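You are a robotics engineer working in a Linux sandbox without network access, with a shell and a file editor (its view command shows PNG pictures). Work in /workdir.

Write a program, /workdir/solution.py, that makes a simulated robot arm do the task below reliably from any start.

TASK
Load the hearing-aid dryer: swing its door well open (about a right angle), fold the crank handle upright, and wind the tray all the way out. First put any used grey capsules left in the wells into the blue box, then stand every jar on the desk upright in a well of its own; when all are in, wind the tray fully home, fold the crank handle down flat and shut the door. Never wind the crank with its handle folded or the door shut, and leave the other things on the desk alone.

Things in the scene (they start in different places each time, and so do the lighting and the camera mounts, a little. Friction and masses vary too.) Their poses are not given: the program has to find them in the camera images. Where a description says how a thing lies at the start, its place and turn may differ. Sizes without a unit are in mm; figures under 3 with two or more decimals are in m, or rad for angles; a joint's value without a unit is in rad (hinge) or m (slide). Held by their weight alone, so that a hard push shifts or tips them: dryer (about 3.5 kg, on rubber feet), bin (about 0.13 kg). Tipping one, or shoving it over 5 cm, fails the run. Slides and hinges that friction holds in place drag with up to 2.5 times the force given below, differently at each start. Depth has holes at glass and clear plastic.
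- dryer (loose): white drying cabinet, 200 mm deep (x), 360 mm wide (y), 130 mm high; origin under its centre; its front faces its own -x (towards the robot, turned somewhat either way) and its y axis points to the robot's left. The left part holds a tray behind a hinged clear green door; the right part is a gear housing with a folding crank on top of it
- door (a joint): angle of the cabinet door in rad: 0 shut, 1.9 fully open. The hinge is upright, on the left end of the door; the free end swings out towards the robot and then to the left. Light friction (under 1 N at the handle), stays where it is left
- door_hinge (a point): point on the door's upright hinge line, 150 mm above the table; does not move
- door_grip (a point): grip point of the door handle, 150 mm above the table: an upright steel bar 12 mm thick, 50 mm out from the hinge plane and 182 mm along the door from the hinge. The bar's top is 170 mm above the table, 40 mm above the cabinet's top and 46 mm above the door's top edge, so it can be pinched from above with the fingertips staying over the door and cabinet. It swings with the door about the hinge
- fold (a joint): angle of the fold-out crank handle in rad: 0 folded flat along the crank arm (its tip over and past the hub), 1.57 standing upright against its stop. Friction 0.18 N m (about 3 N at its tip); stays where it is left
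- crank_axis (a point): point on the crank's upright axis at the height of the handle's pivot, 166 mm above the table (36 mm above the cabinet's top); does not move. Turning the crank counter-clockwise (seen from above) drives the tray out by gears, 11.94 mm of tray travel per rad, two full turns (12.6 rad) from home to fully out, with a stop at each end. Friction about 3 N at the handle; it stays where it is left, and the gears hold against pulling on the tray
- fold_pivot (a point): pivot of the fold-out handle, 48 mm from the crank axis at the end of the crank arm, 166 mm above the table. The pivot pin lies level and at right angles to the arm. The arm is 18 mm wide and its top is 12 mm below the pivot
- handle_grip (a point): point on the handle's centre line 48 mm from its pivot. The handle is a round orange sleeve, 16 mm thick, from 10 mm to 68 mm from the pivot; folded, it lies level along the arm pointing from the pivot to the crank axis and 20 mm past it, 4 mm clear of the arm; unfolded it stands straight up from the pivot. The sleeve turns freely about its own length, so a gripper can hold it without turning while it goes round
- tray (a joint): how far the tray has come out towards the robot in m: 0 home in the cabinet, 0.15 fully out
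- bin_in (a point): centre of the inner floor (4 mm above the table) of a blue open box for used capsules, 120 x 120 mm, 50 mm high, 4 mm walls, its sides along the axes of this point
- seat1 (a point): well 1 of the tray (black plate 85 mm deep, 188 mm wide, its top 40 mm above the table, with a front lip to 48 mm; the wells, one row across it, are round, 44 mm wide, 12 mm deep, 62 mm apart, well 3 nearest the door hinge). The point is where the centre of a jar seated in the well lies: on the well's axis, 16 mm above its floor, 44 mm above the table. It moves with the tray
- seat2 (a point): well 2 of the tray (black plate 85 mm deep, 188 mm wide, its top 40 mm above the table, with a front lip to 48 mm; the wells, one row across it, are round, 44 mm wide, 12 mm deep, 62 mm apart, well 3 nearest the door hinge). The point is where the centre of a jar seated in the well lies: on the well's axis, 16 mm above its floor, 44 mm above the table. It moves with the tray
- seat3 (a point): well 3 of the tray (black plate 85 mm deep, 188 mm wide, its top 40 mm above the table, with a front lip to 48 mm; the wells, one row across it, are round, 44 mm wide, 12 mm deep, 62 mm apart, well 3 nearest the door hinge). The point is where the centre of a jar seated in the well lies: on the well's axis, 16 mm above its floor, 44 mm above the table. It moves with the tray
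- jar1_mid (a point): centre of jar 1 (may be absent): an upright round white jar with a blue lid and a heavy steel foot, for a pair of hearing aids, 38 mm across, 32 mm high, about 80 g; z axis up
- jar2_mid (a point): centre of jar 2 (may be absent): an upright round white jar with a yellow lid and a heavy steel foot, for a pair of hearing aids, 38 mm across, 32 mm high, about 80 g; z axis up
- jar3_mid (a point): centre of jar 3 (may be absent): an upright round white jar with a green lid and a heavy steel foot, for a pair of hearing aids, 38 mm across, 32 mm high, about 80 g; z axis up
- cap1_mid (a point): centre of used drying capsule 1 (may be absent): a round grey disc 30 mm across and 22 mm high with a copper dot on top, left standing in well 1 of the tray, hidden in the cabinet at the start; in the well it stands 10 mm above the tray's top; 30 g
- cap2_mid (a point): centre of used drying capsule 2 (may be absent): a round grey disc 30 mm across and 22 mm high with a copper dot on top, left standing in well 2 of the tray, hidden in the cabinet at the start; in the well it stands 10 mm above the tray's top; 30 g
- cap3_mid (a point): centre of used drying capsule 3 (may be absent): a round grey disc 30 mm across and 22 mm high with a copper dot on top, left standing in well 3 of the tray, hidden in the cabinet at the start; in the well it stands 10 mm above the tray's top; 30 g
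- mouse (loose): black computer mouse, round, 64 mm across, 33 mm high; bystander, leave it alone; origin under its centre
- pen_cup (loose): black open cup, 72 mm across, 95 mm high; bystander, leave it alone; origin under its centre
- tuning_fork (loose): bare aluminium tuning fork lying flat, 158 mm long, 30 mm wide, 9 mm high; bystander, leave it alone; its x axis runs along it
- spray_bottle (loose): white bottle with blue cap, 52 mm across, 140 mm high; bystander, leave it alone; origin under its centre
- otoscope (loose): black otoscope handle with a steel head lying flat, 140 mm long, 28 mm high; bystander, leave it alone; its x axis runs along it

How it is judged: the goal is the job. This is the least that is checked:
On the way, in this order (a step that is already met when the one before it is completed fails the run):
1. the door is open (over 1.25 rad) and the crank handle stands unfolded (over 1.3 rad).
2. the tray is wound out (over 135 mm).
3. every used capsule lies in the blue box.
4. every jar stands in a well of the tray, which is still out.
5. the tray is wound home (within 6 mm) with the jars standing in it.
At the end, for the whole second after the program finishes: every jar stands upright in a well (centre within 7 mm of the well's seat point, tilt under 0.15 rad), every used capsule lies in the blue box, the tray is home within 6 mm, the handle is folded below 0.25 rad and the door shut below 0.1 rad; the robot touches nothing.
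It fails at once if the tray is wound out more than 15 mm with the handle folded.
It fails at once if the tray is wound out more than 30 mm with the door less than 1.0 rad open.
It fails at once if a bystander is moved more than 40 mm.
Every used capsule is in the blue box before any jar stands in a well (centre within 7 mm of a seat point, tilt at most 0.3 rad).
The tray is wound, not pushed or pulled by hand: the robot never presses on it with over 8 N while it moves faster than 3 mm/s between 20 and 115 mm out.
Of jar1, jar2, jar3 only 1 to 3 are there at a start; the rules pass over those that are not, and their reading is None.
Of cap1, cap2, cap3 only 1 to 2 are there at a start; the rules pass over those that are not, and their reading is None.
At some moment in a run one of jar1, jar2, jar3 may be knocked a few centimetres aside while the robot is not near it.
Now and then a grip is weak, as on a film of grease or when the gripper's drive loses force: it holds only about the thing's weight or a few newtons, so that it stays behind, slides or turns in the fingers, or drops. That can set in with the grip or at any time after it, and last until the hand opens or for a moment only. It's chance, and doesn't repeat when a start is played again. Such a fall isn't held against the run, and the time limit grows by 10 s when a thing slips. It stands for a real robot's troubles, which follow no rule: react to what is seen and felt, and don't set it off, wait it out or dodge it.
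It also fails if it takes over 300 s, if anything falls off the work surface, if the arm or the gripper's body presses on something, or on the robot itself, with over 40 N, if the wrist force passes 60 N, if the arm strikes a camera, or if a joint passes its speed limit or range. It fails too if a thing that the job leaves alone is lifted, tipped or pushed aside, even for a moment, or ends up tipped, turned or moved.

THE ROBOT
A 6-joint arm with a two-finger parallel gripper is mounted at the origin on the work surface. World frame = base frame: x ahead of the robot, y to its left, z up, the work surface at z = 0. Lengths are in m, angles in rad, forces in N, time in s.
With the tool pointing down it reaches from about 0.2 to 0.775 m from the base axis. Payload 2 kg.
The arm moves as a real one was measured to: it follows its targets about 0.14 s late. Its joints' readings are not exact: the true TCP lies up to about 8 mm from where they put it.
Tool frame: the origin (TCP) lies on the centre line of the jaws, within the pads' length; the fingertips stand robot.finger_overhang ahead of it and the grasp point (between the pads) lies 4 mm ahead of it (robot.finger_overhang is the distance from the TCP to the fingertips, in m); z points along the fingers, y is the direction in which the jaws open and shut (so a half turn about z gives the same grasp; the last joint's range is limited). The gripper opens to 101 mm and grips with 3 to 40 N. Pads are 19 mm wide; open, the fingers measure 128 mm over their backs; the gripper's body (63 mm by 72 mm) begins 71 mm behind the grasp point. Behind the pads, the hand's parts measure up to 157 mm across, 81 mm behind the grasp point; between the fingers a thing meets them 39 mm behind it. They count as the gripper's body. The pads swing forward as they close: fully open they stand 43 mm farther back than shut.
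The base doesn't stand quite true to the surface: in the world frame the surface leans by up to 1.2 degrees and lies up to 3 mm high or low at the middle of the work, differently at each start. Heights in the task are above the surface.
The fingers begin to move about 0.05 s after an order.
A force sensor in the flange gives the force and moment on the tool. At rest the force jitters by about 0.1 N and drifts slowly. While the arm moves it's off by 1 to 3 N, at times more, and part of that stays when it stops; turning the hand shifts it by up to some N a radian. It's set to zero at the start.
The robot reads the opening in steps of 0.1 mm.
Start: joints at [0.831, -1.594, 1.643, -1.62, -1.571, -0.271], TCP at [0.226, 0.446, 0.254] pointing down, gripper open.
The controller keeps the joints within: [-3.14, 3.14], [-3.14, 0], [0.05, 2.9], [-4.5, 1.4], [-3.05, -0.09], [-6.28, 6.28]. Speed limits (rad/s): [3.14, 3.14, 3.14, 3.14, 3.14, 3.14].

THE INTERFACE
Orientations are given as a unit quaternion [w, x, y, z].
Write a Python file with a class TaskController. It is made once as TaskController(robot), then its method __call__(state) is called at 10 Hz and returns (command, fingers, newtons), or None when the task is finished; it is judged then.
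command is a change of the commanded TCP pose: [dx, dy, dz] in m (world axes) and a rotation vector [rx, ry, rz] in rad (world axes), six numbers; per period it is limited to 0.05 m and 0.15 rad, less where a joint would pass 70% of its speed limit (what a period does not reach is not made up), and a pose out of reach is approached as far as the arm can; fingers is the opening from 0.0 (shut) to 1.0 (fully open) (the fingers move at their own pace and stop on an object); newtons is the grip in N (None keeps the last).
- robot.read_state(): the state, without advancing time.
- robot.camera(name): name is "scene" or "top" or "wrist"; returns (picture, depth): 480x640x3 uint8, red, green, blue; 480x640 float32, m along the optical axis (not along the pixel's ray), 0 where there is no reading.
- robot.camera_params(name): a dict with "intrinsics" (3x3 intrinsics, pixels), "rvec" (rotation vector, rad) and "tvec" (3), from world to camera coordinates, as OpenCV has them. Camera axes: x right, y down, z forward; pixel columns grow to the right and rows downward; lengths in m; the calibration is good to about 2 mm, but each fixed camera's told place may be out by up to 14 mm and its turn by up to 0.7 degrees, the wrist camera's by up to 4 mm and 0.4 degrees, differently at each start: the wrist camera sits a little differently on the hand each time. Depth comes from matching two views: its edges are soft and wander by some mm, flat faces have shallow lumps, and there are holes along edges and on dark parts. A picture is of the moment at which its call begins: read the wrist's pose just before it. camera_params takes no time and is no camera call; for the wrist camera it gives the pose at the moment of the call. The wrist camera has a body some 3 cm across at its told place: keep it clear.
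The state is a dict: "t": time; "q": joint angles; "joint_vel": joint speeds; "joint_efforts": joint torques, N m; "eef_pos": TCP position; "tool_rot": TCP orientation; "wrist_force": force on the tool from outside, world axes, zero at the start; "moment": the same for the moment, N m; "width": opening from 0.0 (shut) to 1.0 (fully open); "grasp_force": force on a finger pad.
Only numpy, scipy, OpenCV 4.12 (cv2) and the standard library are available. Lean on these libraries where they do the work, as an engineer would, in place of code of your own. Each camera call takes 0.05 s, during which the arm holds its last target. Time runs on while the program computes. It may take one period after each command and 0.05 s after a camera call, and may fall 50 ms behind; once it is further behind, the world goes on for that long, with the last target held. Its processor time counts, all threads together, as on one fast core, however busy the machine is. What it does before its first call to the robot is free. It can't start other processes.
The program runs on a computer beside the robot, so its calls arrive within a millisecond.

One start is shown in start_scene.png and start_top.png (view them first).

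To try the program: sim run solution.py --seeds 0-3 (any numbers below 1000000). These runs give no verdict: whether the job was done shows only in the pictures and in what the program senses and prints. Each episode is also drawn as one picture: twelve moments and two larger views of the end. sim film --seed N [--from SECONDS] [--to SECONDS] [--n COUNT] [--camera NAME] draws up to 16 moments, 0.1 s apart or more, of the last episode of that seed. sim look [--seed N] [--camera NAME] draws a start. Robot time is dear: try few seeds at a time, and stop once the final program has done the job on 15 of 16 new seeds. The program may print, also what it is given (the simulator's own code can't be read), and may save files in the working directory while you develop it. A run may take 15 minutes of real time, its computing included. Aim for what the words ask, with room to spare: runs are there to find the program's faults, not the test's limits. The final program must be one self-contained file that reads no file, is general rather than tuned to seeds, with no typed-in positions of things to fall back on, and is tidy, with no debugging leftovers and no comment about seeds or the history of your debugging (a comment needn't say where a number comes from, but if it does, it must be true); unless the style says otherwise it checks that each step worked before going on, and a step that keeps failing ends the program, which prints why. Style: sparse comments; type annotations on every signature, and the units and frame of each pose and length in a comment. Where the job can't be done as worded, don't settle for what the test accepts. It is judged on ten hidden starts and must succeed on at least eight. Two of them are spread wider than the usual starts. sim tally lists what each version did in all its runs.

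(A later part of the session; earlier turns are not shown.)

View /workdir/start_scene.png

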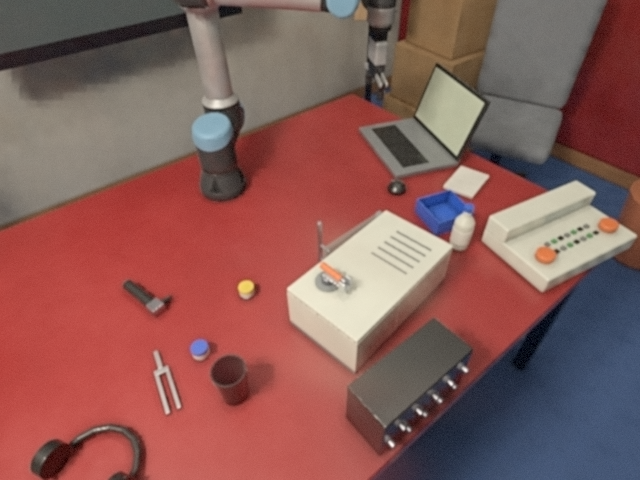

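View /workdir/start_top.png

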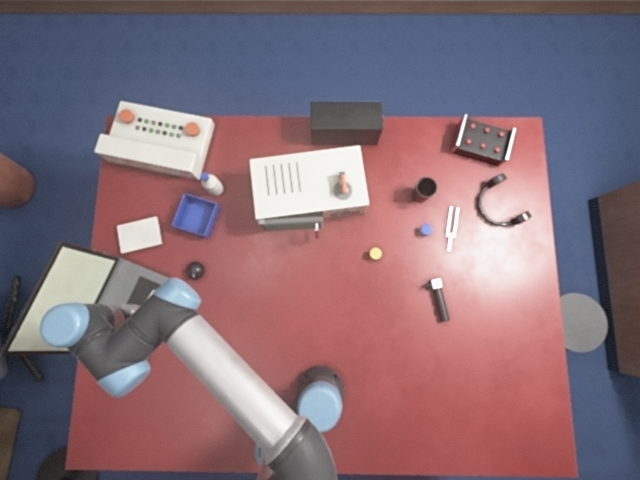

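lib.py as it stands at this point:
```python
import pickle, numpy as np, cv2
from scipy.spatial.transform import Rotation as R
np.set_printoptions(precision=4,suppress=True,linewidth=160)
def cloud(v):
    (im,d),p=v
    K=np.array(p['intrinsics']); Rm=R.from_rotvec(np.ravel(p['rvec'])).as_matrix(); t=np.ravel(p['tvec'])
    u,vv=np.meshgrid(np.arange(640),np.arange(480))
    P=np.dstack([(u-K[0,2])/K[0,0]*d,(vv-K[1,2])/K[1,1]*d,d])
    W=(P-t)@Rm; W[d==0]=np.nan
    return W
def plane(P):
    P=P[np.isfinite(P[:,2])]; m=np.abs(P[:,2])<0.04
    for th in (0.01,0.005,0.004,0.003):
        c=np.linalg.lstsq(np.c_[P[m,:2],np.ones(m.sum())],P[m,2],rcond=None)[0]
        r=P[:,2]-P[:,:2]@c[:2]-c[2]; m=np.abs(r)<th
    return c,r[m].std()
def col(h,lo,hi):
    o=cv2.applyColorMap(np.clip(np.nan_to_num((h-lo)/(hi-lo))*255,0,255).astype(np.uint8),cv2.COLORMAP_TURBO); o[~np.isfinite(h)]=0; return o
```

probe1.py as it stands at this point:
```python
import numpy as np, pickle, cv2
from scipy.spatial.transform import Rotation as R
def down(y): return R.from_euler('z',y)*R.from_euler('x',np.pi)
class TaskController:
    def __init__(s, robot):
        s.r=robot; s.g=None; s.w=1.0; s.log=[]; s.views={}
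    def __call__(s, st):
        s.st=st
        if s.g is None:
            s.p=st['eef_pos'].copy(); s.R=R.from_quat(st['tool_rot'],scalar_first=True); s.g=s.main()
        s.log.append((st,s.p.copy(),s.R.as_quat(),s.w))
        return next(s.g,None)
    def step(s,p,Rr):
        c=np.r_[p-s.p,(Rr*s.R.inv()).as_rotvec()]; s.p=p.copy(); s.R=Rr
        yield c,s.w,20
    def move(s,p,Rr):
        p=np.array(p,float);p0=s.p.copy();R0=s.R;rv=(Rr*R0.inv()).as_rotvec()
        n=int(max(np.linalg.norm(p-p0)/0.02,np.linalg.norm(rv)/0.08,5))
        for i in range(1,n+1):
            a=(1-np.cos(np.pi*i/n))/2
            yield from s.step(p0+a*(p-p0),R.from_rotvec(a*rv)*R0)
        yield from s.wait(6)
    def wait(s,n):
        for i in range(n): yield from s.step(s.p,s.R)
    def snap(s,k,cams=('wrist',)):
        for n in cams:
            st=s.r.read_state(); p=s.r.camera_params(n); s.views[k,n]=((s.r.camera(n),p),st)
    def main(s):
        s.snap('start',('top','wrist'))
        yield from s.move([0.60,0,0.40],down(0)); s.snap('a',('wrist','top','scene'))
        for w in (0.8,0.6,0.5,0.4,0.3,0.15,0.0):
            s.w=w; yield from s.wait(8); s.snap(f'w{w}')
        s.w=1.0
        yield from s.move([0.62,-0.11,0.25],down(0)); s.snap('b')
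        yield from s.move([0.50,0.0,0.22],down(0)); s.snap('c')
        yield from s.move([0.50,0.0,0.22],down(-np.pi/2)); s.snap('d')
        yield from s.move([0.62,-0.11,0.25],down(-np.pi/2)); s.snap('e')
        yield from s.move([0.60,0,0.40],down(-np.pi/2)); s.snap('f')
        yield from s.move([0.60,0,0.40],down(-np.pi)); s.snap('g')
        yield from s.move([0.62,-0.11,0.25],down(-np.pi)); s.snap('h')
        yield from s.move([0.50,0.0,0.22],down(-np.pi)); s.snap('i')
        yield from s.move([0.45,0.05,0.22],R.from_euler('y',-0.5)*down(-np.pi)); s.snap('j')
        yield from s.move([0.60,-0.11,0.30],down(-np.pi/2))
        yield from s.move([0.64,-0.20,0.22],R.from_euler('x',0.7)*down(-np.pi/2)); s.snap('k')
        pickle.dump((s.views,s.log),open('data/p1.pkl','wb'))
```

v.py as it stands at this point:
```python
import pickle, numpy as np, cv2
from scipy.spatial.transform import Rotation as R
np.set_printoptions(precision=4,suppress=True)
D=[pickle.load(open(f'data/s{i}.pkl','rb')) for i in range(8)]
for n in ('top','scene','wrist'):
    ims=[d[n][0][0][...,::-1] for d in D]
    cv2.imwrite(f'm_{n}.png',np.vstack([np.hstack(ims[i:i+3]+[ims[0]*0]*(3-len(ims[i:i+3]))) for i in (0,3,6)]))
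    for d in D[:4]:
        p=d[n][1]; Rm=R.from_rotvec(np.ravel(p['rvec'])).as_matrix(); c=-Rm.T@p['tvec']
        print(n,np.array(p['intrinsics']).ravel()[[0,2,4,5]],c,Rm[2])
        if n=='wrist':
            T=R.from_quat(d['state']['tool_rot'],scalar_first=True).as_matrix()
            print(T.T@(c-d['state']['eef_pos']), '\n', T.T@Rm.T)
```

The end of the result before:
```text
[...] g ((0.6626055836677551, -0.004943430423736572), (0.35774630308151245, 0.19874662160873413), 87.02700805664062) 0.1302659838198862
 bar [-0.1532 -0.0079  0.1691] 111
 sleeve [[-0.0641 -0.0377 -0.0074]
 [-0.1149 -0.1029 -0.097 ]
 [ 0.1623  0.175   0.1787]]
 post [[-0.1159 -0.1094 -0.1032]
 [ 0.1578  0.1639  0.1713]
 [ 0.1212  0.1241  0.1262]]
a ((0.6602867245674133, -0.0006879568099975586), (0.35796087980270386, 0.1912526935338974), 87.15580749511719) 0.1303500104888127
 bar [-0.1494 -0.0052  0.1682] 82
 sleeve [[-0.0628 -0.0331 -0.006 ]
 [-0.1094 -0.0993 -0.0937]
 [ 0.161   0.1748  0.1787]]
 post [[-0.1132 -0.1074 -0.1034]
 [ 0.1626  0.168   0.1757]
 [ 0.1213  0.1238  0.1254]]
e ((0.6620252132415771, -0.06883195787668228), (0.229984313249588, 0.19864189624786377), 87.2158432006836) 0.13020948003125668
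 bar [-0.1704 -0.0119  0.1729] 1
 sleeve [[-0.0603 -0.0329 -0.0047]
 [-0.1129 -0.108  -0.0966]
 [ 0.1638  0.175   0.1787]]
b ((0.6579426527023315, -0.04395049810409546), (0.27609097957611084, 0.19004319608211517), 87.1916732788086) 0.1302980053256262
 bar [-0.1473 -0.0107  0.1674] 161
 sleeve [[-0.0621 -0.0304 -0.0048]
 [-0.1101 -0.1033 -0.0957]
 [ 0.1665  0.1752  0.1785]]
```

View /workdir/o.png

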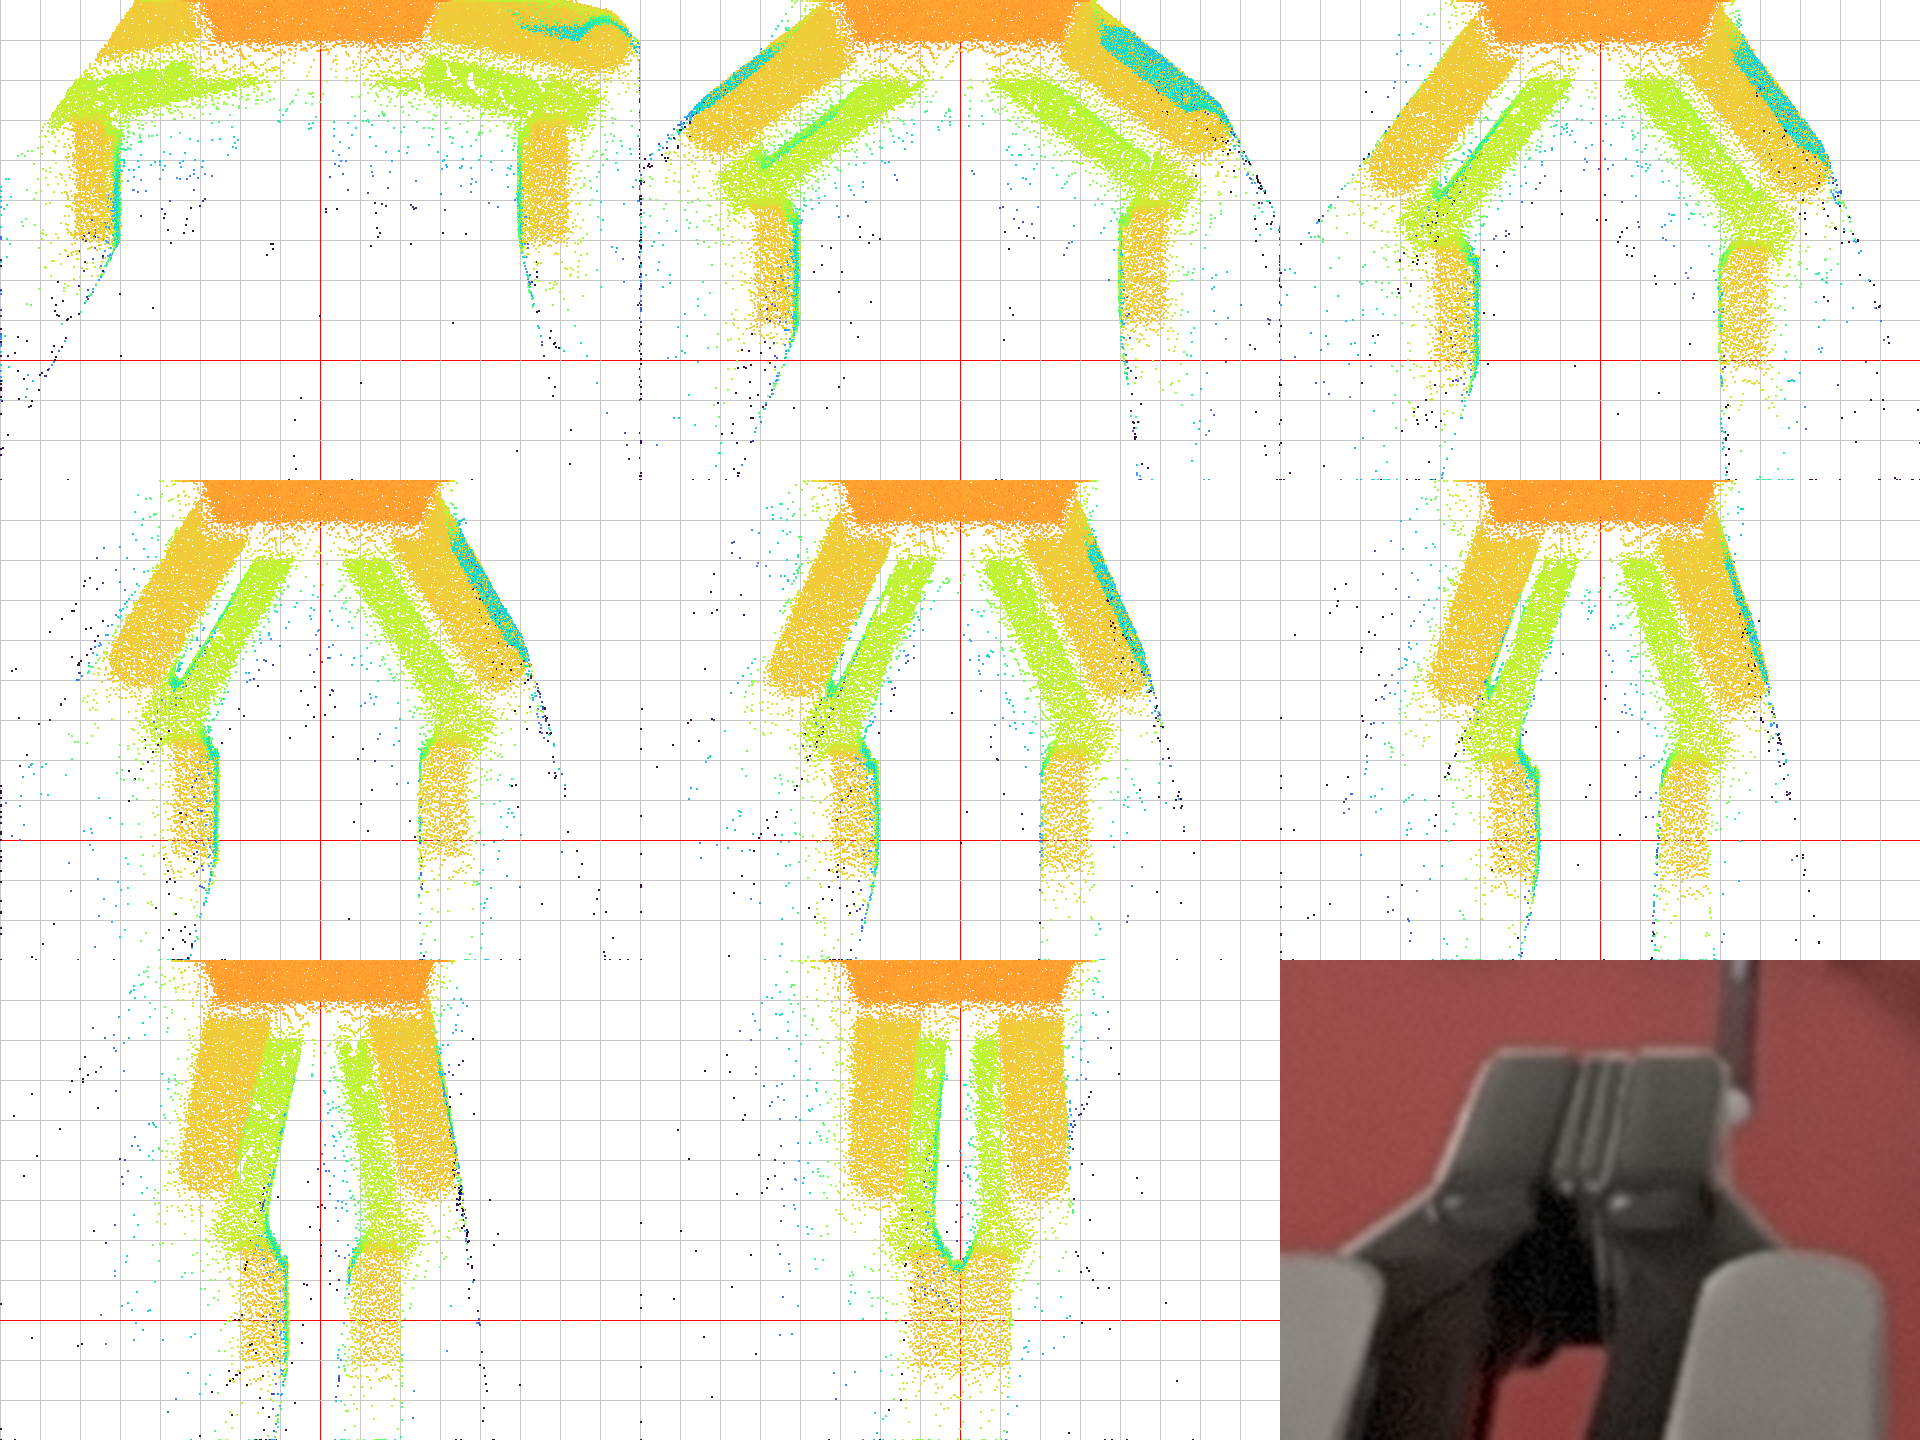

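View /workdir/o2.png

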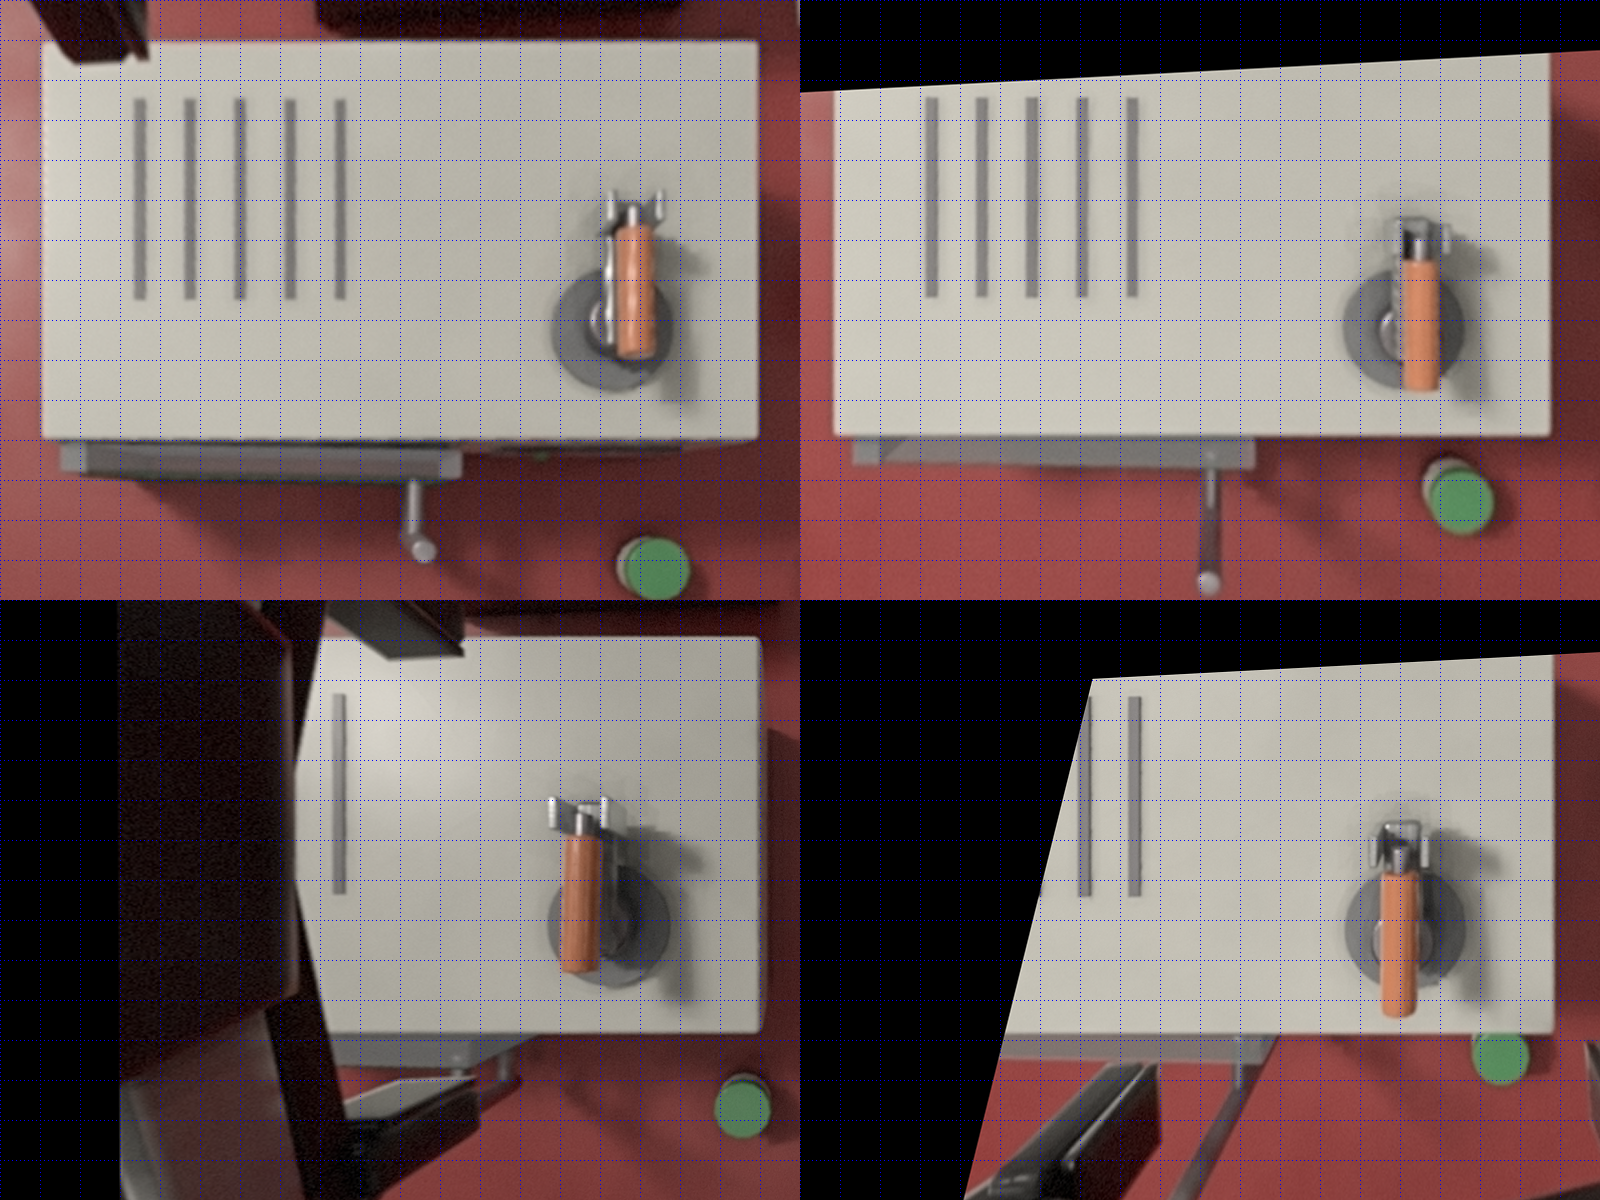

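```bash
cd /workdir; python3 - <<'E'
s=open('probe1.py').read()
s=s[:s.index("    def main(s):")]+'''    def main(s):
        s.snap('start',('top','wrist'))
        k=int(abs(s.r.camera_params('top')['tvec'][0])*1e7)
        s.w=0.0
        yield from s.move([0.60,-0.03,0.30],down(0))
        yield from s.move([0.62,-0.035,0.19],down(0)); s.snap('a')
        (im,d),p=s.views['a','wrist'][0]
        K=np.array(p['intrinsics']); Rm=R.from_rotvec(np.ravel(p['rvec'])).as_matrix(); t=np.ravel(p['tvec'])
        u,vv=np.meshgrid(np.arange(640),np.arange(480))
        W=(np.dstack([(u-K[0,2])/K[0,0]*d,(vv-K[1,2])/K[1,1]*d,d])-t)@Rm
        z=np.median(W[(np.hypot(W[...,0]-.62,W[...,1]+.035)<0.015)&(W[...,2]<0.16)][:,2])
        yield from s.move([0.62,-0.035,z+0.025],down(0))
        f0=s.st['wrist_force'].copy()
        for i in range(70):
            yield from s.step(s.p-[0,0,0.0003],s.R)
            f=s.st['wrist_force']-f0
            if f[2]>0.7: print(round(s.p[2]-z,4),round(s.st['eef_pos'][2]-z,4),f.round(1))
            if f[2]>6: break
        for i in range(4):
            yield from s.wait(1); print(round(s.p[2]-z,4),round(s.st['eef_pos'][2]-z,4),(s.st['wrist_force']-f0).round(1))
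        s.snap('touch')
        yield from s.move([0.55,-0.1,0.25],down(0)); s.w=1; yield from s.wait(10); s.snap('b')
        yield from s.move([0.55,-0.1,0.25],down(-3.14)); s.snap('c')
        pickle.dump((s.views,s.log),open(f'data/p2_{k}.pkl','wb'))
'''
open('probe2.py','w').write(s)
E
sim run probe2.py --seeds 1-3
cat > v5.py <<'E'
from lib import *
def tool(v,st):
    W=cloud(v); T=R.from_quat(st['tool_rot'],scalar_first=True).as_matrix(); p=v[1]
    c=-R.from_rotvec(np.ravel(p['rvec'])).as_matrix().T@p['tvec']
    return (W-st['eef_pos'])@T,(c-st['eef_pos'])@T
def face(P,c,tip,g):
    m=(abs(P[...,2]-(tip-0.016))<0.008)&(abs(abs(P[...,1])-g-0.007)<0.007)&(abs(P[...,0]-0.01)<0.008)
    x0=np.median(P[m][:,0])
    m=(abs(P[...,0]-x0)<0.002)&(abs(P[...,2]-(tip-0.008))<0.018)&(abs(abs(P[...,1])-g-0.007)<0.015)
    Q=P[m]; Q=c+(Q-c)*((x0-c[0])/(Q[:,0]-c[0]))[:,None]
    y=np.percentile(Q[:,1],[3,97])
    return np.array([x0,y.mean(),y[1]-y[0],np.percentile(Q[:,2],97),m.sum()/1000])*1000
for i in range(8):
    d=pickle.load(open(f'data/s{i}.pkl','rb')); print(i,face(*tool(d['wrist'],d['state']),-0.028,0.0505))
for k in (460676,591331,104055):
    V,L=pickle.load(open(f'data/p2_{k}.pkl','rb')); print(k,face(*tool(*V['a','wrist']),0.015,0))
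E
python3 v5.py
```

```text
seed 1: ran (17.4 s)
  peaks (forces smoothed over 0.04 s; joint_speed as a share of its limit): {'wrist_N': 11.69, 'joint_speed': 0.4}
  printed:
    0.0166 0.0172 [-1.6  0.2  5. ]
    0.0163 0.0172 [-3.1  0.7  8.1]
    0.0163 0.0171 [-4.2  0.8 10.5]
    0.0163 0.0171 [-4.5  0.8 10.9]
    0.0163 0.0171 [-4.4  0.9 11. ]
    0.0163 0.0171 [-4.4  1.  11. ]
seed 2: ran (16.8 s)
  peaks (forces smoothed over 0.04 s; joint_speed as a share of its limit): {'wrist_N': 9.62, 'joint_speed': 0.4}
  printed:
    0.0184 0.0189 [-0.7  0.2  3. ]
    0.0181 0.0188 [-2.5  0.4  6.1]
    0.0181 0.0188 [-3.3  0.6  8.4]
    0.0181 0.0188 [-3.6  0.5  8.5]
    0.0181 0.0188 [-3.7  0.5  8.5]
    0.0181 0.0188 [-3.5  0.6  8.6]
seed 3: ran (17.7 s)
  peaks (forces smoothed over 0.04 s; joint_speed as a share of its limit): {'wrist_N': 11.78, 'joint_speed': 0.4}
  printed:
    0.016 0.0165 [-1.5  0.3  2.2]
    0.0157 0.0164 [-2.7  0.8  4.7]
    0.0154 0.0163 [-3.9  0.6  8. ]
    0.0154 0.0162 [-5.2  1.  10.1]
    0.0154 0.0162 [-5.4  1.1 10.5]
    0.0154 0.0162 [-5.2  0.7 10.7]
    0.0154 0.0162 [-5.5  1.  10.6]
seed 1 drawn, picture: /workdir/pics/film_12_1.png
seed 2 drawn, picture: /workdir/pics/film_12_2.png
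seed 3 drawn, picture: /workdir/pics/film_12_3.png
3 run
0 [   9.1899    0.9481  122.3212  -30.4309 3656.    ]
1 [   9.6317   -2.9586  122.5491  -29.5092 3583.    ]
2 [   7.9368    0.1068  122.9262  -28.3692 3918.    ]
3 [  11.4419   -0.053   122.8699  -30.284  3638.    ]
4 [  11.4946   -0.0382  122.0725  -26.2792 3980.    ]
5 [  13.4336    0.3547  123.1675  -26.932  4074.    ]
6 [  11.055     0.9442  122.6894  -31.5904 3248.    ]
7 [  10.7175   -1.3455  122.8289  -29.7104 3617.    ]
460676 [   9.5968   -2.7016   23.6237   13.9647 1640.    ]
591331 [   8.204     0.6353   23.7698   14.9213 1790.    ]
104055 [  11.561    -0.2419   23.6772   12.744  1555.    ]
```

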